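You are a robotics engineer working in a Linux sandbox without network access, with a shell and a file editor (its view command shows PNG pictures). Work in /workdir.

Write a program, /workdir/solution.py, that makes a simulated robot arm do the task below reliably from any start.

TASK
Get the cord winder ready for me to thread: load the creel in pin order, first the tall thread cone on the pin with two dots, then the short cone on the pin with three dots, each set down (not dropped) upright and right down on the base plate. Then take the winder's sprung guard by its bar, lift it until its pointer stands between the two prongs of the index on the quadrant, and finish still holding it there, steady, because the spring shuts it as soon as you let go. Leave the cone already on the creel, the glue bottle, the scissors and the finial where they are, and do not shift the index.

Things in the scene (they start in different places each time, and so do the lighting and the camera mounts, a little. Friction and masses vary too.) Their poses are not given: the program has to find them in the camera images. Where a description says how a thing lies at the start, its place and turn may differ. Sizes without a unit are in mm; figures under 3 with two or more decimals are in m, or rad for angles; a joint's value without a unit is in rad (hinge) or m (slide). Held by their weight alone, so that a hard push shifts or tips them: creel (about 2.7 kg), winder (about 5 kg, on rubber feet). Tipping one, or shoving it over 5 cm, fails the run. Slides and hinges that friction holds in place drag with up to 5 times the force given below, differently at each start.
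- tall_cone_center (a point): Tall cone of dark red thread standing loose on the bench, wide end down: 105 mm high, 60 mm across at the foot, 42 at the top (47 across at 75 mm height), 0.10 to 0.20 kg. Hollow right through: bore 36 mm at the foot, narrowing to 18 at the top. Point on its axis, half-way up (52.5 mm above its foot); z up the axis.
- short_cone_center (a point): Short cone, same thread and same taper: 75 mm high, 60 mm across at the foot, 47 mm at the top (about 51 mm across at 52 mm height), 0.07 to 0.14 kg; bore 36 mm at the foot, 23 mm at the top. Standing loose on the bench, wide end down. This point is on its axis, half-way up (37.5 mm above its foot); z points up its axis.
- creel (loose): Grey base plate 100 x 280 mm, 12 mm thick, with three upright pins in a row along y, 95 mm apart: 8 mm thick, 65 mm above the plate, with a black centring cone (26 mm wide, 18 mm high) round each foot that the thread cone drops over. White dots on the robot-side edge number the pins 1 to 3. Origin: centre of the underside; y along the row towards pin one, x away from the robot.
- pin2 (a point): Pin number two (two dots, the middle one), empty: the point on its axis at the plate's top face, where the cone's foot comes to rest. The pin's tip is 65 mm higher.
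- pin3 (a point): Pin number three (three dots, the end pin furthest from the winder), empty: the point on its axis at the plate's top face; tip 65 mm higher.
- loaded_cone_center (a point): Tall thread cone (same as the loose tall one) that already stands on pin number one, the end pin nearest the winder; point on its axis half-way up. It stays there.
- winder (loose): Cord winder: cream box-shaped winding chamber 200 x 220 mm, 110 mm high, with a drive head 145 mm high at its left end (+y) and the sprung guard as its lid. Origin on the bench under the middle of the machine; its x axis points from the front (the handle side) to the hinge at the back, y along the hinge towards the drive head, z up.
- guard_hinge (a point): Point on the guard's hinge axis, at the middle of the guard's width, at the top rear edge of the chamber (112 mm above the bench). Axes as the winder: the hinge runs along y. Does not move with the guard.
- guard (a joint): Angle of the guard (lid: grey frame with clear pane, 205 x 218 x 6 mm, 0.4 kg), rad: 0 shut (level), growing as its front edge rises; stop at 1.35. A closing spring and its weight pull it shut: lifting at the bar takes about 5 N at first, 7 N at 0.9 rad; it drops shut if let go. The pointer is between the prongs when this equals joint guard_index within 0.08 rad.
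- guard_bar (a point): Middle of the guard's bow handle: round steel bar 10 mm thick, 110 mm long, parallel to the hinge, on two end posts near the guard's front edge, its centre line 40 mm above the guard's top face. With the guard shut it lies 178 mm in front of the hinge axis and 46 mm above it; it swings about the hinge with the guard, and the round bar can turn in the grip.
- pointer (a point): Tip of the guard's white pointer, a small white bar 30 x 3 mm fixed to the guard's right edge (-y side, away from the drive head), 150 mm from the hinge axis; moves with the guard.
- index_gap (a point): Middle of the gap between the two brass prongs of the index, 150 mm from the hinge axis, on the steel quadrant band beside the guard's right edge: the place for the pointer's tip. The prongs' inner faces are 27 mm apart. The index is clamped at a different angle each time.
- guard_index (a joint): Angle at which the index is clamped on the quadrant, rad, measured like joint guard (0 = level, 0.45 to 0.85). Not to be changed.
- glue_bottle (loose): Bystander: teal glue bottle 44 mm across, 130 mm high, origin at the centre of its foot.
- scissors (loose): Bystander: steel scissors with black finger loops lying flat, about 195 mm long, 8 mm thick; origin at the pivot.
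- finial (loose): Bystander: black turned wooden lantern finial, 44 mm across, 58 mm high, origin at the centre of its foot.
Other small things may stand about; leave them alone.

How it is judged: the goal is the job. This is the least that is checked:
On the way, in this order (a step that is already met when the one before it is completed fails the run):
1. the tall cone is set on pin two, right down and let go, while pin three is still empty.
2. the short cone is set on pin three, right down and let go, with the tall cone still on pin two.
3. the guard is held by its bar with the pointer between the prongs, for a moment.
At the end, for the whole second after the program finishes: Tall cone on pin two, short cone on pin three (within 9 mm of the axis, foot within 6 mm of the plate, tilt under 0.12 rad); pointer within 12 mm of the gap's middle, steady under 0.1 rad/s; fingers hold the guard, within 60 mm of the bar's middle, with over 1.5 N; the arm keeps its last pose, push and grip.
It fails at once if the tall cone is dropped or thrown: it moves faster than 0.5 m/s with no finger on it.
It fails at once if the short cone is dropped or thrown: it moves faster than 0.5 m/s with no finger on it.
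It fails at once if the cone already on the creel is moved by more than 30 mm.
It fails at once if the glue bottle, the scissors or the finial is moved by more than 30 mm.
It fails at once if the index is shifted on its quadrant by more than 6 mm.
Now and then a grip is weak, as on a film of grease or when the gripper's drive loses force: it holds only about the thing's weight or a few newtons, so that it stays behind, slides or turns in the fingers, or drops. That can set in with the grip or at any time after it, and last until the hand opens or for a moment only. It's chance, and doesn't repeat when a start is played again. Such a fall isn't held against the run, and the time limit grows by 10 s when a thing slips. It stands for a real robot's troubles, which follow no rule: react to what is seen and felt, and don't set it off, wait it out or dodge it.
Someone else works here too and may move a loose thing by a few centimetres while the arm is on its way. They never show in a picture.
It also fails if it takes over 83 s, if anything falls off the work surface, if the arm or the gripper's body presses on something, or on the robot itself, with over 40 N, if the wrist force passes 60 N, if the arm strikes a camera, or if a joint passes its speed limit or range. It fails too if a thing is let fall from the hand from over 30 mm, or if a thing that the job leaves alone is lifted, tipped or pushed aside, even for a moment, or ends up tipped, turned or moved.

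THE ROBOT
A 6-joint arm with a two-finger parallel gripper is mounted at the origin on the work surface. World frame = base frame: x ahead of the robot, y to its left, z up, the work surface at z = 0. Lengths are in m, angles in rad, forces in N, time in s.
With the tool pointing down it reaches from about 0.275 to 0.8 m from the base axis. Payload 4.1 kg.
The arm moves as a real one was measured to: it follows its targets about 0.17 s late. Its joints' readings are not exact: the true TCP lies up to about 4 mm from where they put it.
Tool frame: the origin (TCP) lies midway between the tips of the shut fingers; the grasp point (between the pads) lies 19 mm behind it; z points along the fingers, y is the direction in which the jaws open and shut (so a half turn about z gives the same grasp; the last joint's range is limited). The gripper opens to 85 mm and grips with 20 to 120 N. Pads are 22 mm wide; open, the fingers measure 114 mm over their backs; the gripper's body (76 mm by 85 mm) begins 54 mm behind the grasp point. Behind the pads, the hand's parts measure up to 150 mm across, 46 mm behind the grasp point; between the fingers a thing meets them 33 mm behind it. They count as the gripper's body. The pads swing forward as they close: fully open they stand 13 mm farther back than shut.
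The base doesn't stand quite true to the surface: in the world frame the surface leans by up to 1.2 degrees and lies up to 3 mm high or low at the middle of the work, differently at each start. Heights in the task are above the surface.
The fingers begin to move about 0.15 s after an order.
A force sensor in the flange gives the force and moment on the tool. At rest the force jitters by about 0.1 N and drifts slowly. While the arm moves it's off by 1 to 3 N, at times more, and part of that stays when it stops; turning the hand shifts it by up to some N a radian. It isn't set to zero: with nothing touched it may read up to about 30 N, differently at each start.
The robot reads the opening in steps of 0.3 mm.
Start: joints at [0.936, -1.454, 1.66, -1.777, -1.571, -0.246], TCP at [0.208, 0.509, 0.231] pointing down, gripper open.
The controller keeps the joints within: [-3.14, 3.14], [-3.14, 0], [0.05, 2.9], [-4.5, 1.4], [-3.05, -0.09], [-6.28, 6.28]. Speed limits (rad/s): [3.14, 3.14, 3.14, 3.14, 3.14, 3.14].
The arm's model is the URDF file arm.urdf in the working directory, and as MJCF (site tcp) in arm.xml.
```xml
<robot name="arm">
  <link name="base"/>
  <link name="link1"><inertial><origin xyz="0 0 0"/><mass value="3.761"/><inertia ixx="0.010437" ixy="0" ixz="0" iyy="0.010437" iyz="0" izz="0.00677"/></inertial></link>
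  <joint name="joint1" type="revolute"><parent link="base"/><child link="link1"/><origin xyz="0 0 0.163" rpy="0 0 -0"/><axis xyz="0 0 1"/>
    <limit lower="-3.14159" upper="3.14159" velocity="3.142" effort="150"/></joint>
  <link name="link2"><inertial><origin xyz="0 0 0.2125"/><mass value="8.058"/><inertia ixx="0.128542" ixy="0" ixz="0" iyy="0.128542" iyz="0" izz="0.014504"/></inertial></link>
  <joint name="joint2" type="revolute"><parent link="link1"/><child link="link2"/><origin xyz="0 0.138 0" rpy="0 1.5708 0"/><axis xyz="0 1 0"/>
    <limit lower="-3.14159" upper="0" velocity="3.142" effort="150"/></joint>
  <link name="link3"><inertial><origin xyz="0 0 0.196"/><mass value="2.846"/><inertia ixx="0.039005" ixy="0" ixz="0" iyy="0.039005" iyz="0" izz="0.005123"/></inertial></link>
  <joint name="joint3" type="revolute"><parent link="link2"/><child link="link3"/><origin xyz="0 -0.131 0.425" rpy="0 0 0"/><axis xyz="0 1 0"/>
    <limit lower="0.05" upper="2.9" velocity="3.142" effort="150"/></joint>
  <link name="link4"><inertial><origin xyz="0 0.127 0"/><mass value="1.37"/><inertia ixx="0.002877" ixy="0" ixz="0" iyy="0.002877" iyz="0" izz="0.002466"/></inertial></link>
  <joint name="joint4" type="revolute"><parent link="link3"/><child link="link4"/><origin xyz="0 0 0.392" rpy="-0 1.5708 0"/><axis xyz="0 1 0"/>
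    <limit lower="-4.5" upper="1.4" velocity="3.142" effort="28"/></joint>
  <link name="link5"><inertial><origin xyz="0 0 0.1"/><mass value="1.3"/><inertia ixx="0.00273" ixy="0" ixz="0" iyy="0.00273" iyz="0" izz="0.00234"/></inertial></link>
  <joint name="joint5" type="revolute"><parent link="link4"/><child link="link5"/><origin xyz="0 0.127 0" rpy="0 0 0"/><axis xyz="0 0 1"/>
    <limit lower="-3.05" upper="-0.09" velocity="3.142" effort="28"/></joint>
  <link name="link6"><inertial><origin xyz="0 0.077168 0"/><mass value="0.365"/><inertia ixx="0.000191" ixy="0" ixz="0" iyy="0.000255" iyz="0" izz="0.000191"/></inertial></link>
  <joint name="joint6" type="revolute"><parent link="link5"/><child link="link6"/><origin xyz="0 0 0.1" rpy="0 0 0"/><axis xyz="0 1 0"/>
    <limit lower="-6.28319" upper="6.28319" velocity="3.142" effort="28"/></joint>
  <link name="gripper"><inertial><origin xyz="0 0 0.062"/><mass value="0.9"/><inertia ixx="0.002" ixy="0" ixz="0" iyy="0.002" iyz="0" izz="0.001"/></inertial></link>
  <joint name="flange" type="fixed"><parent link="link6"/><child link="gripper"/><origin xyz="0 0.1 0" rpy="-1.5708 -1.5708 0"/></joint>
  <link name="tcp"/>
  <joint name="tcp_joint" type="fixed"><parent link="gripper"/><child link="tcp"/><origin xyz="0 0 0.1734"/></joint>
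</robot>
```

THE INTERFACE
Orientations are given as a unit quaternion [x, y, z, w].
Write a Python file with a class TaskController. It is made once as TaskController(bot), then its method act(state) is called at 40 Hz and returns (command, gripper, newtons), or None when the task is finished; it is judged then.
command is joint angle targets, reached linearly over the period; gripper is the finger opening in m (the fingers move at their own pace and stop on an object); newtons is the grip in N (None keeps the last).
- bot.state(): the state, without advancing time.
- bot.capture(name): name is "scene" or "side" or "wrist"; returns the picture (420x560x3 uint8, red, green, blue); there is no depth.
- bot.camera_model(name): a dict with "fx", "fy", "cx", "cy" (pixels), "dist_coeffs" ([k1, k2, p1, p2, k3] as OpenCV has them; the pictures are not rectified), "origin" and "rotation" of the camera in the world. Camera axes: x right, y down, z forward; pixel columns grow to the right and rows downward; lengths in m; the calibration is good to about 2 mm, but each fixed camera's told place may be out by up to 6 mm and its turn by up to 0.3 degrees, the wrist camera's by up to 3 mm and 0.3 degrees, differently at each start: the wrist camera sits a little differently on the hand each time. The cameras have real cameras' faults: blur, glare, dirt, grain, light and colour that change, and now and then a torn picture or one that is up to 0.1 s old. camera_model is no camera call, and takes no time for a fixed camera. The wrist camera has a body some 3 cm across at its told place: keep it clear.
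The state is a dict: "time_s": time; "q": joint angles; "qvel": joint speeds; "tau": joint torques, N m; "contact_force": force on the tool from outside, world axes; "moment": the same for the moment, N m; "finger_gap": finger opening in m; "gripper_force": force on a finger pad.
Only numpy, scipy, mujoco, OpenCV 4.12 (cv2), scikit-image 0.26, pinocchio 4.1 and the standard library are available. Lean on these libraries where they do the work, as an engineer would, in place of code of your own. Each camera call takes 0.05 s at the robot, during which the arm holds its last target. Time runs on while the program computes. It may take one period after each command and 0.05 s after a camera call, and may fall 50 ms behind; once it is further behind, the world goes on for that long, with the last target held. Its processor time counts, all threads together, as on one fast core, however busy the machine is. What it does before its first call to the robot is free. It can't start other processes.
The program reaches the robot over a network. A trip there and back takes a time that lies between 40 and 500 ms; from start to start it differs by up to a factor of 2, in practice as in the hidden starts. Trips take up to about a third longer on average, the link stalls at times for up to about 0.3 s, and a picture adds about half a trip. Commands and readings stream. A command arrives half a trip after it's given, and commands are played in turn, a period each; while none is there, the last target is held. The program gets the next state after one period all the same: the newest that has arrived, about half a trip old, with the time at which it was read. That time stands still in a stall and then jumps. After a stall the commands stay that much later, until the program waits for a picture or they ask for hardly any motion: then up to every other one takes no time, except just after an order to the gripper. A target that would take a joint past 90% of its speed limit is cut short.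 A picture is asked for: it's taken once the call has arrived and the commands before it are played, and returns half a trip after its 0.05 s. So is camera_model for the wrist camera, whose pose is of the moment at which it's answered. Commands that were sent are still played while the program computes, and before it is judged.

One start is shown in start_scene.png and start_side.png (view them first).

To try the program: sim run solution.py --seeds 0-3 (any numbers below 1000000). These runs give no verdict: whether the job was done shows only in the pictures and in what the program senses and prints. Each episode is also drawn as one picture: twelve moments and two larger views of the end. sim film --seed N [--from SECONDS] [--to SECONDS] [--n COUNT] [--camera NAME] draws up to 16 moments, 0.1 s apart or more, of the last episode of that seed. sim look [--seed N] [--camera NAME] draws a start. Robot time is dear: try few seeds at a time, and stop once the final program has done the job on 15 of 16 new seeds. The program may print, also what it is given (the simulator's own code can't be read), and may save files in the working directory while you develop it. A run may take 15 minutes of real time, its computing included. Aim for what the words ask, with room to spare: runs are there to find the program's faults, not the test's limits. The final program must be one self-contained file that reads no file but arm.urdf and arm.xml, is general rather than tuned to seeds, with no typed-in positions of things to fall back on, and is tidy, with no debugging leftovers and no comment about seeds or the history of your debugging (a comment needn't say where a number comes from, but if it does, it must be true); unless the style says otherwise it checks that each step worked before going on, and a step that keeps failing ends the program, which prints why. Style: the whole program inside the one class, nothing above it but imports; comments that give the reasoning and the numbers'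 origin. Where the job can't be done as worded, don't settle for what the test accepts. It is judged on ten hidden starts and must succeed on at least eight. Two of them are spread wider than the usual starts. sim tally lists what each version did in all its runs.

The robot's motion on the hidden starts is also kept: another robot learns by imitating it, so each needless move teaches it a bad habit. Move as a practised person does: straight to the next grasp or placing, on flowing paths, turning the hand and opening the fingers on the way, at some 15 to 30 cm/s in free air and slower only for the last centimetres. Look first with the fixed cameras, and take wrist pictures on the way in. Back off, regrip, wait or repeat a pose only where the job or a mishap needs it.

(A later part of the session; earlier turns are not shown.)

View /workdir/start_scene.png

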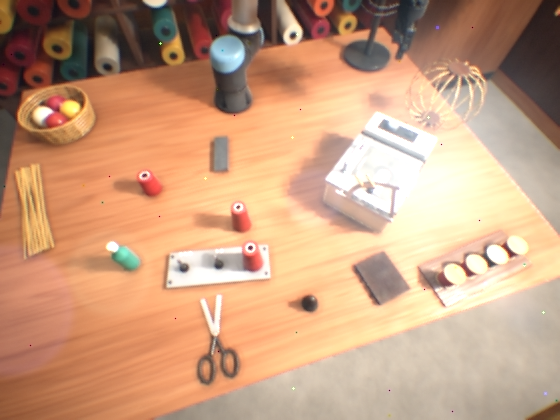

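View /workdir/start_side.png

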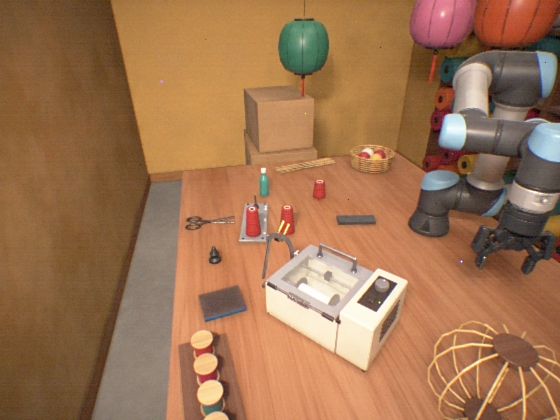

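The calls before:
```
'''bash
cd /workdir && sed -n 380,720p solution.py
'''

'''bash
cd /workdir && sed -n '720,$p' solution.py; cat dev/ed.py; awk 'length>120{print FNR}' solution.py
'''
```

```text
        if not trouble:
            # The spring must be felt (it pulls with 5 to 7 N), and the fingers must still be shut on the bar.
            loaded = np.linalg.norm(self.force() - zero) > 3
            firm = abs(self.state["finger_gap"] - gap) < 0.002 and not self.grip_is_weak()
            if loaded and firm and abs(self.guard_angle() - self.index) < 0.04:
                return None
            trouble = "the guard is not firmly held at the index"
            yield from self.swing(self.guard_angle(), 0, zero)
        yield from self.let_go(self.BAR_OPENING)
        return trouble

    def swing(self, start, end, zero):
        """Takes the held bar along its arc from one guard angle to another."""
        def feel():
            # The hinge leaves the bar one way to go; across that way the hand yields.
            angle = self.guard_angle() + self.BAR_BEARING
            way = self.winder[:3, :3] @ [np.sin(angle), 0, np.cos(angle)]
            push = self.force() - zero
            self.give(push - way * (push @ way), 5.0)
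            return "the bar slipped out of the fingers" if self.state["finger_gap"] < 0.004 else None

        yielded = self.hand - self.at_bar(start)
        arc = [(yielded + self.at_bar(angle), self.SWING) for angle in np.linspace(start, end, 30)[1:]]
        return (yield from self.move(arc, feel)) or (yield from self.catch_up(feel))

    def read_winder(self):
        """Finds the winder and the index's angle with the wrist camera, on the way to the bar."""
        # The hand comes in past the quadrant, leaning so that the camera sees the prongs against
        # the grey guard, and most of the guard clear of the fingers.
        self.opening = self.CONE_OPENING
        spot = self.apply(self.winder, [-0.07 - 0.03 * self.unseen, -0.10 - 0.02 * self.unseen, self.OVER_WINDER])
        trouble = yield from self.travel(np.r_[spot, self.heading(self.winder) - np.pi / 2, -0.22])
        if trouble:
            return trouble
        view = yield from self.glance()
        pose, score = self.relocate(view, self.winder_edges, self.winder)
        self.unseen += 1
        if score < 0.45:
            found = self.find_winder([self.look("scene"), self.look("side")])
            self.winder = self.winder if found is None else found
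            return "the winder is not where it was"
        self.winder = pose
        angles = np.arange(0.38, 0.92, 0.005)
        scores = [self.score(view, self.index_edges, self.swung(angle)) for angle in angles]
        # The cones were held midway between the jaws: wherever they seemed to be instead is the
        # camera's sideways error, which would otherwise make the fingers shove the bar. The
        # 1.5 mm is what remains on average, measured from the push on closing.
        error = np.median(self.offsets or [0.0]) * self.forward(self.q)[:3, 1] + 0.0015 * pose[:3, 0]
        self.winder = self.frame(-error) @ pose
        if max(scores) < 0.3:
            return "the index is not to be seen"
        self.index, self.unseen = angles[np.argmax(scores)], 0
        return None

    def at_bar(self, angle, above=0.0):
        """The hand's pose that holds the bar at a guard angle.

        The hand stays upright, so that the front finger comes to lie under the load like a hook.
        The bar turns in the grip and rolls down the pads by its radius, 5 mm, per radian.
        """
        lift = above + 0.005 * angle - self.PADS
        return np.r_[self.apply(self.swung(angle), self.BAR) + lift * self.UP, self.heading(self.winder) - np.pi / 2, 0]

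    def guard_angle(self):
        """The held guard's angle, from how far back the fingers are: a slide along them does not alter that."""
        ahead = (self.HINGE - self.apply(np.linalg.inv(self.winder), self.tcp() + self.PADS * self.UP))[0]
        return np.arccos(min(ahead / np.linalg.norm(self.BAR - self.HINGE), 1)) - self.BAR_BEARING

    # ------------------------------------------------------------------ keeping clear

    def obstacles(self, skip):
        """Everything tall as upright posts (x, y, top, radius), less the cone being handled."""
        posts = [(*self.bottle[:2], 0.13, 0.03),
                 (*self.apply(self.creel, self.pin(1))[:2], self.PLATE + self.TALL.height, 0.027)]
        posts += [(*self.apply(self.creel, self.pin(number))[:2], self.PIN_TIP, 0.005) for number in (2, 3)]
        for cone in (self.TALL, self.SHORT):
            if cone is not skip:
                foot = self.cones[cone.name][:3, 3]
                posts.append((*foot[:2], foot[2] + cone.height, 0.027))
        # The winder: guard, drive head with its knob, bar, and the arc of the quadrant and index.
        tops = [(x, y, 0.12 if y < 0.11 else 0.165)
                for x in np.linspace(-0.1, 0.095, 9) for y in np.linspace(-0.105, 0.185, 12)]
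        tops += [self.BAR + [0, y, 0.005] for y in np.linspace(-0.05, 0.05, 5)]
        tops += [self.HINGE + [-0.16 * np.cos(angle), -0.125, min(0.17 * np.sin(angle), 0.14)]
                 for angle in np.linspace(0, 1.5, 12)]
        return np.vstack([posts, np.c_[self.apply(self.winder, tops), np.full(len(tops), 0.01)]])

    def room(self, posts, hand, opening):
        """The least distance between the posts and the open hand, upright or leaning a little."""
        local = (posts[:, :2] - hand[:2]) @ self.frame([0, 0, 0], hand[3])[:2, :2]
        # Fingers, knuckles, body and camera as boxes: middle along x, half sizes, underside above the TCP.
        boxes = [(0, 0.014, opening / 2 + 0.015, 0.0), (0, 0.02, 0.075, 0.045),
                 (0, 0.038, 0.043, 0.07), (0.065, 0.035, 0.03, 0.12)]
        room = np.inf
        for middle, half_x, half_y, underside in boxes:
            outside = np.maximum(abs(local - [middle - hand[4] * underside, 0]) - [half_x, half_y], 0)
            above = hand[2] + underside + hand[4] * (middle + half_x) - posts[:, 2]
            room = min(room, np.maximum(np.linalg.norm(outside, axis=1) - posts[:, 3], above).min())
        return room

    def free_heading(self, cone, foot, wish):
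        """The heading nearest the wish at which the open hand has 2 cm of room round a cone standing at foot."""
        posts = self.obstacles(cone)
        posts = posts[np.linalg.norm(posts[:, :2] - foot[:2], axis=1) > 0.02]      # not the pin inside the cone
        tcp = foot + (cone.hold - self.PADS) * self.UP
        return max(wish + np.linspace(-1.6, 1.6, 33), key=lambda heading: (
            min(self.room(posts, np.r_[tcp, heading, 0], self.CONE_OPENING), 0.02) - 0.003 * abs(heading - wish)))

    @staticmethod
    def wrapped(heading):
        """The same heading within half a turn of -0.5 rad, which keeps joint 6 well inside its range."""
        return (heading + 0.5 + np.pi) % (2 * np.pi) - np.pi - 0.5

    def free_lane(self, cone, lean):
        """A near spot on the bench, and a heading, at which the nearly level hand can stand a cone.

        The hand points across the arm's reach and a little inwards, which keeps the wrist's
        joints 9 cm or more above the bench and well within their ranges.
        """
        posts, options = self.obstacles(cone), []
        for radius in (0.36, 0.40, 0.44, 0.48):
            for bearing in np.arange(-1.0, 0.3, 0.1):
                spot = radius * np.array([np.cos(bearing), np.sin(bearing)])
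                for side in (1, -1):
                    heading = self.wrapped(bearing + side * 1.9)
                    lane = spot - np.linspace(0, 0.32, 9)[:, None] * self.orientation(heading, lean)[:2, 2]
                    room = (np.linalg.norm(lane[:, None] - posts[:, :2], axis=2) - posts[:, 3]).min()
                    cost = 0.03 * np.linalg.norm(spot - self.hand[:2]) + 0.005 * abs(heading - self.hand[3])
                    options.append((min(room, 0.13) - cost, spot, heading))
        return max(options, key=lambda option: option[0])[1:]

    def travel(self, goal, load=None, watch=None):
        """Moves to the goal by the lowest arch on which the hand, and the cone it holds, clear everything."""
        hang = self.grip.hang if load else 0.0
        path = np.linspace(self.hand, goal, 25)
        # The path bends round the base rather than cut inside the arm's reach.
        radius = np.hypot(path[:, 0], path[:, 1])
        path[:, :2] *= np.maximum(1, min(0.34, radius[0], radius[-1]) / radius)[:, None]
        posts = self.obstacles(load)
        away = np.linalg.norm(path[:, None, :2] - posts[:, :2], axis=2) - posts[:, 3]
        # The cone is 30 mm in radius and the open hand up to 75; 28 mm of headroom covers the
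        # bench's lean and the rounding of corners.
        below = np.select([away < 0.055, away < 0.075], [hang, 0.0], -np.inf)
        floor = (posts[:, 2] + below + 0.028).max(axis=1)
        floor = np.maximum(floor, path[:, 2])
        # A cone is first lifted straight, so that it is not tipped should it stay behind.
        floor[0] = max(floor[0], self.hand[2] + (0.04 if hang else 0))
        # The arch is a string drawn taut over these least heights.
        for i in range(len(path)):
            for j in range(i + 2, len(path)):
                floor[i:j + 1] = np.maximum(floor[i:j + 1], np.linspace(floor[i], floor[j], j - i + 1))
        path[:, 2] = floor
        if floor[0] > self.hand[2]:
            path[0, 2] += 0.015     # the turn out of a straight rise is the sharpest, and is cut the most
        path = np.vstack([path[0], path[2:], goal])
        return (yield from self.move([(pose, self.FREE) for pose in path], watch or self.bump_watch()))

    # ------------------------------------------------------------------ moving and feeling

    def command(self):
        """The order that takes the arm to self.hand, by Newton steps from the last order."""
        turn = self.orientation(*self.hand[3:])
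        jacobian = np.zeros((6, 6))
        for _ in range(2):
            tool = self.forward(self.q)
            mujoco.mj_comPos(self.model, self.data)
            mujoco.mj_jacSite(self.model, self.data, jacobian[:3], jacobian[3:], self.model.site("tcp").id)
            error = np.r_[self.hand[:3] - tool[:3, 3], Rotation.from_matrix(turn @ tool[:3, :3].T).as_rotvec()]
            self.q = self.q + jacobian.T @ np.linalg.solve(jacobian @ jacobian.T + 1e-4 * np.eye(6), error)
        return self.q, self.opening, self.squeeze

    def move(self, legs, watch=None):
        """Flows through (pose, speed) legs; stops early, and returns why, if watch reports something.

        The legs are run at even speed and then averaged over 0.4 s, which rounds the corners
        and eases the start and the stop. The path is applied in increments, so that whatever
        watch adds to self.hand on the way is kept.
        """
        poses = np.array([self.hand] + [pose for pose, _ in legs])
        change = np.diff(poses, axis=0)
        lengths = np.maximum(np.linalg.norm(change[:, :3], axis=1), self.TURN_RADIUS * abs(change[:, 3:]).max(axis=1))
        times = np.r_[0, np.cumsum(lengths / [speed for _, speed in legs] + 1e-6)]
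        ticks = np.arange(0, times[-1] + self.PERIOD, self.PERIOD)
        window = np.hanning(18)[1:-1]
        steps = [np.convolve(np.diff(np.interp(ticks, times, column)), window / window.sum()) for column in poses.T]
        for step in np.transpose(steps):
            self.hand = self.hand + step
            yield self.command()
            report = watch() if watch else None
            if report:
                return report
        return None

    def wait_until(self, done, seconds, watch=None):
        """Holds the pose until done, for the given time at most; returns what watch reports, if anything."""
        for _ in range(round(seconds / self.PERIOD)):
            yield self.command()
            report = watch() if watch else None
            if report or done():
                return report
        return None

    def catch_up(self, watch=None):
        """Waits for the lagging arm to come within 1.5 mm of its target."""
        return self.wait_until(lambda: np.linalg.norm(self.tcp() - self.hand[:3]) < 0.0015, 1.0, watch)

    def glance(self, watch=None):
        """A wrist picture as soon as the arm is all but still, since a picture may be 0.1 s old."""
        yield from self.catch_up(watch)
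        return self.look("wrist")

    def close(self):
        """Shuts the fingers and waits until they press, or have stood still without for 0.3 s."""
        opening, self.opening = self.opening, 0.0
        gap, since = opening, np.inf

        def stopped():
            nonlocal gap, since
            if self.state["finger_gap"] < gap - 0.001:
                gap, since = self.state["finger_gap"], self.state["time_s"]
            return self.state["gripper_force"] > 0.6 * self.GRIP or self.state["time_s"] > since + 0.3
        yield from self.wait_until(stopped, 2.0)

    def let_go(self, opening):
        """Opens the fingers and waits until they are well on their way."""
        free = min(max(self.state["finger_gap"] + 0.004, opening - 0.025), opening - 0.002)
        self.opening, self.squeeze, self.grip = opening, self.GRIP, None
        yield from self.wait_until(lambda: self.state["finger_gap"] > free, 1.5)

    def tcp(self):
        return self.forward(self.state["q"])[:3, 3]

    def force(self):
        return np.array(self.state["contact_force"])

    def give(self, push, slack):
        """Yields to the part of a push that exceeds the slack, slowly enough to stay stable with the arm's lag."""
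        size = np.linalg.norm(push)
        if size > slack:
            self.hand[:3] += push / size * min((size - slack) * 0.0003, 0.01) * self.PERIOD

    def bump_watch(self, zero=None):
        """A watch that reports a push from outside, and eases the hand off it."""
        zero = self.force() if zero is None else zero
        limit = max(self.BUMP, np.linalg.norm(self.force() - zero) + 10)

        def watch():
            push = self.force() - zero
            if np.linalg.norm(push) < limit:
                return None
            self.hand[:3] = self.tcp() + 0.003 * push / np.linalg.norm(push)
            return "the hand bumped into something"
        return watch

    # ------------------------------------------------------------------ finding things

    def survey(self):
        """Finds everything, to a centimetre or two, with the fixed cameras."""
        for _ in range(self.TRIES):
            scene, side = self.look("scene"), self.look("side")
            self.winder, self.creel = self.find_winder([scene, side]), self.find_creel(scene)
            if self.winder is None or self.creel is None:
                continue
            loose = self.loose_cones(scene)[:2]
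            if len(loose) == 2:
                break
        else:
            raise RuntimeError("the fixed cameras do not show the winder, the creel and two loose cones")
        # Which cone is which: the pairing whose outlines match better.
        pairings = [{cone.name: self.find_cone(scene, cone, spot, 0.02)
                     for cone, spot in zip((self.TALL, self.SHORT), order)} for order in (loose, loose[::-1])]
        best = max(pairings, key=lambda pairing: sum(score for _, score in pairing.values()))
        self.cones = {name: pose for name, (pose, _) in best.items()}
        # The teal glue bottle, the one tall bystander, is the least red thing on the bench.
        (grid, above), (_, aside) = (self.bench_map(view, 0.05, 0.012) for view in (scene, side))
        self.bottle = grid[np.argmin(above[:, 1] + aside[:, 1])]

    def bench_map(self, view, height, size):
        """How blobs of a size differ from their surroundings, on a 5 mm grid over the arm's reach at a height.

        Comparing with the surroundings takes out glare and shade, which change slowly.
        """
        x, y = np.meshgrid(np.arange(0.1, 0.9, 0.005), np.arange(-0.7, 0.7, 0.005))
        grid = np.dstack([x, y, np.full_like(x, height)])
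        values = self.sample(view, grid)
        values[..., :3] *= values[..., 3:]
        blob, around = (cv2.blur(cv2.blur(values, (width, width)), (width, width))
                        for width in (2 * round(size / 0.004 * factor) + 1 for factor in (1, 4)))
        keep = (np.hypot(x, y) > 0.22) & (np.hypot(x, y) < 0.85)
        blob, around = blob[keep], around[keep]
        means = [part[:, :3] / np.maximum(part[:, 3:], 0.01) for part in (blob, around)]
        return grid[keep], (means[0] - means[1]) * (blob[:, 3:] > 0.7)

    def red_peaks(self, view, count):
        """Points on the bench under the reddest blobs."""
        grid, values = self.bench_map(view, 0.045, 0.012)
        redness, peaks = values[:, 1], []
        for _ in range(count):
            peak = grid[np.argmax(redness)]
            redness[np.linalg.norm(grid - peak, axis=1) < 0.05] = -np.inf
            peaks.append(peak * [1, 1, 0])
        return peaks

    def loose_cones(self, view):
        """Feet of the likeliest standing cones other than the one on pin one, best first."""
        spots = [self.find_cone(view, cone, peak, 0.028) for peak in self.red_peaks(view, 8) for cone in (self.TALL, self.SHORT)]
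        feet = [self.apply(self.creel, self.pin(1))]
        for pose, score in sorted(spots, key=lambda spot: -spot[1]):
            if score > 0.25 and all(np.linalg.norm(pose[:3, 3] - foot) > 0.05 for foot in feet):
                feet.append(pose[:3, 3])
        return feet[1:]

    def find_cone(self, view, cone, near, span):
        """Pose and score of an upright cone within span of a point."""
        # From afar a cone's size says nothing about its height, so it is kept on the bench.
        return self.fit_cone(view, cone, [self.frame(near)], self.shifts(span, 0.004), 0.004,
                             [0.02, 0.02, 0.01 if view.near else 0.002, 0.008, 0.008, 1e-4])

    def find_cone_anyhow(self, view, cone, near, span):
        """As find_cone, but a poor match is tried again tilted and lying; those must do clearly better."""
        upright = self.find_cone(view, cone, near, span)
        # Glare alone can make an upright cone look tilted, so without a mishap it takes more to doubt it.
        if upright[1] > (0.68 if self.dropped == cone.name else 0.45):
            return upright
        ways = [np.array([np.cos(angle), np.sin(angle), 0]) for angle in np.arange(24) * np.pi / 12]
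        middle, radius = cone.height / 2 * self.UP, (self.FOOT + cone.top) / 2
        tilted = [self.frame(near) @ self.turned(tilt * way, middle) for tilt in (0.13, 0.26, 0.39) for way in ways[::3]]
        lying = [self.frame(near + radius * self.UP - middle) @ self.turned((np.pi + self.TAPER) / 2 * way, middle) for way in ways]
        tilted, lying = (self.fit_cone(view, cone, starts, self.shifts(span, 0.005), 0.005, [0.02, 0.02, 0.005, lean, lean, 0.2])
                         for starts, lean in ((tilted, 0.1), (lying, 0.03)))
        return max(zip((upright, tilted, lying), (0, 0.06, 0.2)), key=lambda fit: fit[0][1] - fit[1])[0]

    def find_held(self, view, cone, tool):
        """Pose and score of the cone in the fingers; a poor match is tried again slid and turned."""
        hanging = self.frame(tool[:3, 3] - self.grip.hang * self.UP)
        spread = [0.01, 0.01, 0.005, 0.04, 0.04, 1e-4]
        found = self.fit_cone(view, cone, [hanging], self.shifts(0.008, 0.002), 0.002, spread)
        if found[1] > 0.68:
            return found
        starts = [self.frame(-slide * self.UP) @ hanging @ self.turned(turn * tool[:3, 1], self.grip.hang * self.UP)
                  for slide in np.arange(-0.005, 0.02, 0.005) for turn in np.arange(-0.48, 0.5, 0.08)]
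```

```text
                  for slide in np.arange(-0.005, 0.02, 0.005) for turn in np.arange(-0.48, 0.5, 0.08)]
        return max(found, self.fit_cone(view, cone, starts, self.shifts(0.008, 0.002), 0.002, spread), key=lambda fit: fit[1])

    def find_seated(self, view, cone, pin):
        """Pose and score of the cone just let go on its pin; this close, a millimetre is three pixels."""
        starts = [self.frame(pin + height * self.UP) for height in np.arange(-0.004, 0.015, 0.002)]
        return self.fit_cone(view, cone, starts, self.shifts(0.008, 0.002), 0.002, [0.01, 0.01, 0.005, 0.02, 0.02, 1e-4])

    def fit_cone(self, view, cone, starts, shifts, step, spread):
        def outline(pose):
            return self.cone_outline(cone, pose, view)
        pose, _ = max((self.search([view], outline(start), [start], shifts, step, reluctance=2.0) for start in starts), key=lambda fit: fit[1])
        pose = self.refine(view, outline, pose, spread)
        return pose, self.score(view, outline(pose), pose)

    def find_creel(self, view):
        """The creel, its dots towards the robot, or None."""
        return self.find_grey([view], self.creel_edges, self.PLATE, 0.02, np.arange(-1.3, 1.3, 0.1))

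    def find_winder(self, views):
        """The winder, its bar towards the robot, or None."""
        return self.find_grey(views, self.winder_edges, 0.118, 0.04, np.arange(-0.8, 2.1, 0.1))

    def find_grey(self, views, edges, height, size, yaws):
        """Tries an outline at all the yaws wherever the wood's warm colour is missing.

        Glare may blind one camera, so each proposes places, and the one that sees best decides.
        """
        maps = [self.bench_map(view, height, size) for view in views]
        grid = maps[0][0]
        grey = np.any([values[:, 2] < np.quantile(values[:, 2], 0.12) for _, values in maps], axis=0)
        places = grid[grey & (np.round(grid[:, :2] / 0.005) % 3 == 0).all(axis=1)] * [1, 1, 0]
        rough, _ = self.search(views, edges[::len(edges) // 90], [self.frame([0, 0, 0], yaw) for yaw in yaws], places, 0.012)
        best, best_score = None, 0.4
        for view in views:
            pose, _ = self.search([view], edges[::2], self.turns(rough, 0.12, 0.03), self.shifts(0.03, 0.005), 0.005)
            pose = self.refine(view, lambda _: edges, pose, [0.02, 0.02, 0.001, 0.002, 0.002, 0.1])
            score = self.score(view, edges, pose)
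            if score > best_score:
                best, best_score = pose, score
            if score > 0.55:
                break
        return best

    def relocate(self, view, edges, pose):
        """Pose and score of the creel or the winder in a wrist picture, even if it was moved."""
        # The search stops well short of the pins' pitch, at which the creel looks much the same again.
        pose, _ = self.search([view], edges[::2], self.turns(pose, 0.24, 0.06), self.shifts(0.056, 0.008), 0.007, reluctance=3.0)
        # The bench's lean leaves the height open by over a centimetre. Sliding the outline along
        # the line of sight keeps its place in the picture; the start that ends best is taken.
        sight = view.eye - self.apply(pose, edges[:, :3].mean(axis=0))
        fits = []
        for height in np.arange(-0.015, 0.016, 0.005):
            start = self.frame(sight * height / sight[2]) @ pose
            start, _ = self.search([view], edges[::2], self.turns(start, 0.04, 0.02), self.shifts(0.008, 0.002), 0.002)
            start = self.refine(view, lambda _: edges, start, [0.02, 0.02, 0.006, 0.008, 0.008, 0.1])
            fits.append((start, self.score(view, edges, start)))
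        best, _ = max(fits, key=lambda fit: fit[1])
        best = self.refine(view, lambda _: edges, best, [0.02, 0.02, 0.006, 0.008, 0.008, 0.1])
        return best, self.score(view, edges, best)

    def update_creel(self, view):
        """Places the creel anew from a wrist picture; says whether it could."""
        def apart(a, b):
            return np.linalg.norm(a[:2, 3] - b[:2, 3])
        pose, score = self.relocate(view, self.creel_edges, self.creel)
        # From close by, one pin can be taken for the next. So if the creel seems to have been
        # moved, the scene camera, which sees all of it, has to agree.
        if score < 0.5 or apart(pose, self.creel) > 0.03:
            rough = self.find_creel(self.look("scene"))
            if rough is not None:
                self.creel = rough
                pose, score = self.relocate(view, self.creel_edges, rough)
        if score < 0.5 or apart(pose, self.creel) > 0.03:
            return False
        self.creel = pose
        return True

    def swung(self, angle):
        """Pose of something that was turned about the winder's hinge by the angle."""
        return self.winder @ self.turned([0, angle, 0], self.HINGE)

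    # ------------------------------------------------------------------ outlines
    # An outline has a row for each short piece of edge: its place, its direction (the thing's
    # inside lies on the left), its look, and a direction from which it must be seen.

    def polyline(self, corners, look, facing=(0, 0, 1), step=0.008):
        rows = []
        for a, b in zip(np.array(corners[:-1], float), np.array(corners[1:], float)):
            length = np.linalg.norm(b - a)
            count = max(1, round(length / step))
            for share in (np.arange(count) + 0.5) / count:
                rows.append(np.r_[a + share * (b - a), (b - a) / length, look, facing])
        return np.array(rows)

    def circle(self, centre, radius, look, count):
        angle = np.linspace(0, 2 * np.pi, count, endpoint=False)
        out = np.c_[np.cos(angle), np.sin(angle), np.zeros(count)]
        return np.c_[centre + radius * out, np.cross(self.UP, out), np.tile(np.r_[look, self.UP], (count, 1))]

    @staticmethod
    def rectangle(x0, x1, y0, y1, z):
        return np.array([(x0, y0, z), (x1, y0, z), (x1, y1, z), (x0, y1, z), (x0, y0, z)])

    def cone_outline(self, cone, pose, view):
        """The cone's silhouette from this view, and the white core (3 mm thick, measured) in its top."""
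        eye = self.apply(np.linalg.inv(pose), view.eye)
        towards = np.arctan2(eye[1], eye[0])
        # The flank faces the camera where the cosine of its bearing from the camera exceeds this.
        limit = (self.FOOT - eye[2] * (self.FOOT - cone.top) / cone.height) / max(np.hypot(*eye[:2]), 1e-6)
        summit, parts = cone.height * self.UP, []
        # A rim is part of the silhouette where just one of its two faces, flank and end, is seen.
        ends = (np.zeros(3), self.FOOT, eye[2] < 0, -1), (summit, cone.top, eye[2] > cone.height, 1)
        for centre, radius, end_seen, sign in ends:
            rim = self.circle(centre, radius, self.RED, 32)
            rim[:, 3:6] *= sign if end_seen else -sign
            parts.append(rim[(np.cos(np.arctan2(rim[:, 1], rim[:, 0]) - towards) > limit) != end_seen])
        if abs(limit) < 1:
            for sign in (1, -1):
                bearing = towards + sign * np.arccos(limit)
                out = np.array([np.cos(bearing), np.sin(bearing), 0])
                parts.append(self.polyline([self.FOOT * out, summit + cone.top * out][::sign], self.RED))
        if eye[2] - cone.height > 0.4 * np.linalg.norm(eye - summit):
            parts += [self.circle(summit, cone.bore + 0.0025, self.CORE, 12),
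                      self.circle(summit, cone.bore - 0.0004, self.DARK, 12)]
        edges = np.vstack(parts)
        edges[:, 9:] = eye - edges[:, :3]
        return edges

    def creel_outline(self):
        """The plate, the two free centring cones and their dots (the dots' layout is measured)."""
        top, parts = self.rectangle(-0.05, 0.05, -0.14, 0.14, self.PLATE), []
        for a, b in zip(top[:-1], top[1:]):
            # The plate meets the wood along its top edge on the far side, along its underside on the near.
            out = np.cross(b - a, self.UP)
            parts += [self.polyline([a, b], self.GREY, -out),
                      self.polyline([a * [1, 1, 0], b * [1, 1, 0]], self.GREY, out)]
        for number in (2, 3):
            pin = self.pin(number)
            parts.append(self.circle(pin, 0.013, self.DARK, 12))
            for dot in np.arange(number) - (number - 1) / 2:
                parts.append(self.circle(pin + [-0.042, 0.013 * dot, 0], 0.0047, self.LIGHT, 6))
        return np.vstack(parts)

    def pin(self, number):
        return np.array([0.0, (2 - number) * self.PIN_PITCH, self.PLATE])

    def guard_outline(self):
        """The shut guard: its free edges, its pane, the bar and the pointer (measured)."""
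        frame = self.rectangle(-0.107, 0.095, -0.109, 0.109, 0.118)
        pane = self.rectangle(-0.061, 0.071, -0.083, 0.083, 0.118)
        bar = self.rectangle(-0.083, -0.073, -0.055, 0.055, self.BAR[2])
        pointer = self.rectangle(-0.065, -0.035, -0.1235, -0.1205, 0.114)
        # Fittings on the front wall stick out below the middle of the front edge and would draw it.
        front = self.polyline(frame[3:], self.ANY, step=0.005)
        return np.vstack([self.polyline(frame[2:4], self.ANY), self.polyline(frame[:2], self.ANY),
                          front[abs(front[:, 1]) > 0.05],
                          self.polyline(pane, self.PANE, step=0.009), self.polyline(pane, self.ANY, step=0.011),
                          self.polyline(bar, self.ANY), self.polyline(pointer, self.LIGHT)])

    def body_outline(self):
        """The drive head's top with its black panel, the walls' edges and the quadrant (measured)."""
        floor = self.rectangle(-0.1, 0.1, -0.109, 0.193, 0.002)
        parts = [self.polyline(self.rectangle(-0.070, 0.050, 0.128, 0.178, 0.146), self.DARK, step=0.005),
                 self.polyline(self.rectangle(-0.1, 0.1, 0.113, 0.193, 0.144)[1:], (0.7, 0, -0.7))]
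        for a, b in zip(floor[:-1], floor[1:]):
            parts.append(self.polyline([a, b], self.ANY, np.cross(b - a, self.UP), step=0.016))
        parts.append(self.polyline([floor[0], floor[0] + 0.1 * self.UP], self.ANY, (0, -1, 0)))
        # The quadrant's band, inner and outer edge, ties the pose down just where the index is.
        angles = np.linspace(0.1, 1.35, 30)
        for radius, y in ((0.122, -0.120), (0.1355, -0.116)):
            arc = np.c_[-radius * np.cos(angles), np.full_like(angles, y), radius * np.sin(angles)]
            parts.append(self.polyline(self.HINGE + arc, self.ANY, (0, -1, 0)))
        return np.vstack(parts)

    def index_outline(self):
        """The two brass prongs at angle zero, as seen from above and from the right (measured)."""
        parts, half = [], np.array([0, 0.003, 0.0015])
        for side in (-0.015, 0.015):
            root, tip = self.HINGE + [-0.140, -0.1285, side], self.HINGE + [-0.169, -0.1285, side]
            corners = [root + half, tip + half, tip - half, root - half]
            for i, step in enumerate((0.003, 0.0012, 0.003)):
                parts.append(self.polyline(corners[i:i + 2], self.BRASS, (0, -1, 1), step))
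        return np.vstack(parts)

    # ------------------------------------------------------------------ matching outlines with pictures

    def look(self, name):
        """Takes a picture and returns it undistorted, as brightness, redness, warmth and validity."""
        picture = self.bot.capture(name)
        if name not in self.lenses:
            told = self.bot.camera_model(name) if name != "wrist" else self.wrist_model
            matrix = np.array([[told["fx"], 0, told["cx"]], [0, told["fy"], told["cy"]], [0, 0, 1]])
            maps = cv2.initUndistortRectifyMap(matrix, np.array(told["dist_coeffs"]), None, matrix,
                                               picture.shape[1::-1], cv2.CV_32FC1)
            self.lenses[name] = matrix, maps, self.camera_pose(told)
        matrix, maps, pose = self.lenses[name]
        if name == "wrist":
            self.state = self.bot.state()
            tool = self.forward(self.state["q"])
            pose = tool @ self.mount
        # Steps in the logarithms hardly change with exposure, shade or white balance. Redness is
        # weighted so that the orange wood has little of it and the thread stands out.
        logs = np.log(cv2.GaussianBlur(picture.astype(np.float32), (0, 0), 0.8) + 25)
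        mixed = cv2.transform(logs, np.array([[0.3, 0.5, 0.2], [1, -1.7, 0.7], [1, 0, -1]]))
        image = cv2.remap(np.dstack([mixed, np.ones_like(mixed[..., 0])]), *maps, cv2.INTER_LINEAR)
        # A step counts as a plain edge once it stands well out of this picture's grain.
        plain = 0.12 + 2 * np.median(abs(mixed[::8, 3::8, 1] - mixed[::8, :-3:8, 1]))
        view = SimpleNamespace(image=image, plain=plain, near=name == "wrist", eye=pose[:3, 3], focal=matrix[0, 0],
                               projection=matrix @ np.linalg.inv(pose)[:3])
        if name == "wrist":
            self.hide_hand(view, tool)
        return view

    def hide(self, view, points):
        """Marks what lies behind a convex body as unseen."""
        pixels = np.dstack(self.project(view, points)).round().astype(np.int32)
        mask = cv2.fillConvexPoly(np.zeros(view.image.shape[:2], np.uint8), cv2.convexHull(pixels), 1)
        view.image[mask > 0, 3] = 0

    def hide_hand(self, view, tool):
        half = self.state["finger_gap"] / 2
        tip = -0.013 * (half / 0.0425) ** 2
        for side in (1, -1):
            pad = [(half - 0.002, tip), (half + 0.011, tip), (half - 0.002, tip - 0.04), (half + 0.022, tip - 0.03)]
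            links = [(half - 0.002, tip - 0.04), (half + 0.022, tip - 0.03), (half / 2 + 0.008, -0.075), (0.075, -0.07)]
            for section, width in ((pad, 0.013), (links, 0.02)):
                self.hide(view, self.apply(tool, [(x, side * y, z) for y, z in section for x in (-width, width)]))

    def cone_hull(self, cone, pose, margin=0.003):
        rims = [self.circle(height * self.UP, radius + margin, self.ANY, 12)[:, :3]
                for height, radius in ((0, self.FOOT), (cone.height, cone.top))]
        return self.apply(pose, np.vstack(rims))

    @staticmethod
    def project(view, points):
        uvw = np.asarray(points, np.float32) @ view.projection[:, :3].T.astype(np.float32)
        uvw += view.projection[:, 3].astype(np.float32)
        depth = np.maximum(uvw[..., 2], 0.01)
        return uvw[..., 0] / depth, uvw[..., 1] / depth

    def sample(self, view, points, image=None):
        return cv2.remap(view.image if image is None else image, *self.project(view, points), cv2.INTER_LINEAR)

    def placed(self, view, edges, pose, shift=0.0):
        """The outline's pieces that face the camera: places, one-pixel steps inwards, and looks."""
        points, rotation = self.apply(pose, edges[:, :3]), pose[:3, :3]
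        sight = view.eye - points - shift
        inwards = np.cross(sight, edges[:, 3:6] @ rotation.T)
        inwards *= (np.linalg.norm(sight, axis=1) / np.linalg.norm(inwards, axis=1) / view.focal)[:, None]
        seen = np.sum(sight * (edges[:, 9:] @ rotation.T), axis=1) > 0
        return points[seen], inwards[seen], edges[seen, 6:9].astype(np.float32)

    @staticmethod
    def contrast(inside, outside, looks):
        """How well the steps match the looks, and which of them could be seen."""
        step = inside[..., :3] - outside[..., :3]
        strength = np.einsum("...ij,ij->...i", step, looks)
        free = ~looks.any(axis=1)
        strength[..., free] = 0.7 * np.linalg.norm(step[..., free, :], axis=-1)
        return strength, (inside[..., 3] > 0.99) & (outside[..., 3] > 0.99)

    def scores(self, view, edges, pose, shifts, width=1.5, image=None):
        """Mean edge strength, from -1 to 1, of the outline at each shift of the pose."""
        points, inwards, looks = self.placed(view, edges, pose, shifts.mean(axis=0))
        if len(points) == 0:
            return np.zeros(len(shifts))
        offsets = np.float32(shifts)[:, None]
        inside, outside = (self.sample(view, offsets + np.float32(points + sign * width * inwards), image)
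                           for sign in (1, -1))
        strength, seen = self.contrast(inside, outside, looks)
        # The strength is capped so that a few bright edges cannot outvote the rest, and an
        # outline that is mostly hidden is not given the benefit of the doubt.
        return np.sum(np.tanh(strength / view.plain) * seen, axis=1) / np.maximum(seen.sum(axis=1), 0.35 * len(points))

    def score(self, view, edges, pose):
        return self.scores(view, edges, pose, np.zeros((1, 3)))[0]

    def search(self, views, edges, poses, shifts, step, reluctance=0.0):
        """The best of all poses at all shifts, in pictures blurred to suit the search's step.

        reluctance is the score that a shift costs, per metre.
        """
        total = np.tile(-reluctance * np.linalg.norm(shifts, axis=1), (len(poses), 1))
        for view in views:
            middle = self.apply(poses[0], edges[:, :3].mean(axis=0)) + shifts.mean(axis=0)
            width = max(1.5, 0.7 * step * view.focal / np.linalg.norm(view.eye - middle))
            image = cv2.blur(view.image, (2 * int(0.6 * width) + 1,) * 2) if width > 2 else view.image
            total += [self.scores(view, edges, pose, shifts, width, image) for pose in poses]
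        i, j = np.unravel_index(np.argmax(total), total.shape)
        return self.frame(shifts[j]) @ poses[i], total[i, j] / len(views)

    def refine(self, view, outline, pose, spread):
        """Pulls the outline on to the nearest edges by robust least squares.

        spread is how far the pose may be out, along and about the world's axes.
        """
        moved, prior = np.zeros(6), np.diag(1 / np.square(spread))
        for reach in (5, 3, 2, 2):
            points, inwards, looks = self.placed(view, outline(pose), pose)
            offsets = np.arange(-reach - 1, reach + 1.1, 0.25)
            profile = self.sample(view, points + offsets[:, None, None] * inwards)
            strength, seen = self.contrast(profile[8:], profile[:-8], looks)
            peak = np.argmax(strength, axis=0)
            found = offsets[4:-4][peak]
            trust = np.clip(strength.max(axis=0) / 0.12, 0, 1) * seen.all(axis=0) * (abs(found) < reach)
            per_metre = inwards / np.sum(inwards ** 2, axis=1)[:, None]
            jacobian = np.c_[per_metre, np.cross(points - pose[:3, 3], per_metre)]
            change = np.zeros(6)
            for scale in (reach, 1.0, 0.7):
                weighted = jacobian.T * trust / (1 + ((found - jacobian @ change) / scale) ** 2)
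                change = np.linalg.solve(weighted @ jacobian + prior, weighted @ found - prior @ moved)
            moved += change
            pose = pose.copy()
            pose[:3, 3] += change[:3]
            pose[:3, :3] = Rotation.from_rotvec(change[3:]).as_matrix() @ pose[:3, :3]
        return pose

    @staticmethod
    def shifts(span, step):
        """Level shifts on a grid within a disc."""
        x, y = np.meshgrid(*[np.arange(-span, span + step / 2, step)] * 2)
        return np.dstack([x, y, np.zeros_like(x)])[np.hypot(x, y) < 1.15 * span]

    def turns(self, pose, span, step):
        return [pose @ self.frame([0, 0, 0], yaw) for yaw in np.arange(-span, span + step / 2, step)]

    # ------------------------------------------------------------------ geometry

    @staticmethod
    def frame(position, yaw=0.0):
        pose = np.eye(4)
        pose[:2, :2] = [[np.cos(yaw), -np.sin(yaw)], [np.sin(yaw), np.cos(yaw)]]
        pose[:3, 3] = position
        return pose

    @staticmethod
    def turned(rotation_vector, about):
        pose = np.eye(4)
        pose[:3, :3] = Rotation.from_rotvec(rotation_vector).as_matrix()
        pose[:3, 3] = about - pose[:3, :3] @ about
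        return pose

    @staticmethod
    def orientation(heading, lean):
        return Rotation.from_euler("ZXY", [heading, np.pi, lean]).as_matrix()

    @staticmethod
    def apply(pose, points):
        return np.asarray(points) @ pose[:3, :3].T + pose[:3, 3]

    @staticmethod
    def heading(pose):
        return np.arctan2(pose[1, 0], pose[0, 0])

    @staticmethod
    def camera_pose(told):
        pose = np.eye(4)
        pose[:3, :3], pose[:3, 3] = Rotation.from_quat(told["rotation"]).as_matrix(), told["origin"]
        return pose

    def forward(self, q):
        self.data.qpos[:] = q
        mujoco.mj_kinematics(self.model, self.data)
        pose = np.eye(4)
        pose[:3, :3], pose[:3, 3] = self.data.site("tcp").xmat.reshape(3, 3), self.data.site("tcp").xpos
        return pose
class Ed:
    def __enter__(e): e.s=open('/workdir/solution.py').read();return e
    def rep(e,a,b):
        assert a in e.s,a
        e.s=e.s.replace(a,b)
    def between(e,a,b,new):
        i=e.s.index(a);j=e.s.index(b,i);e.s=e.s[:i]+new+e.s[j:]
    def __exit__(e,t,*a):
        if t is None:open('/workdir/solution.py','w').write(e.s)
270
353
362
685
706
707
708
721
726
731
752
767
```

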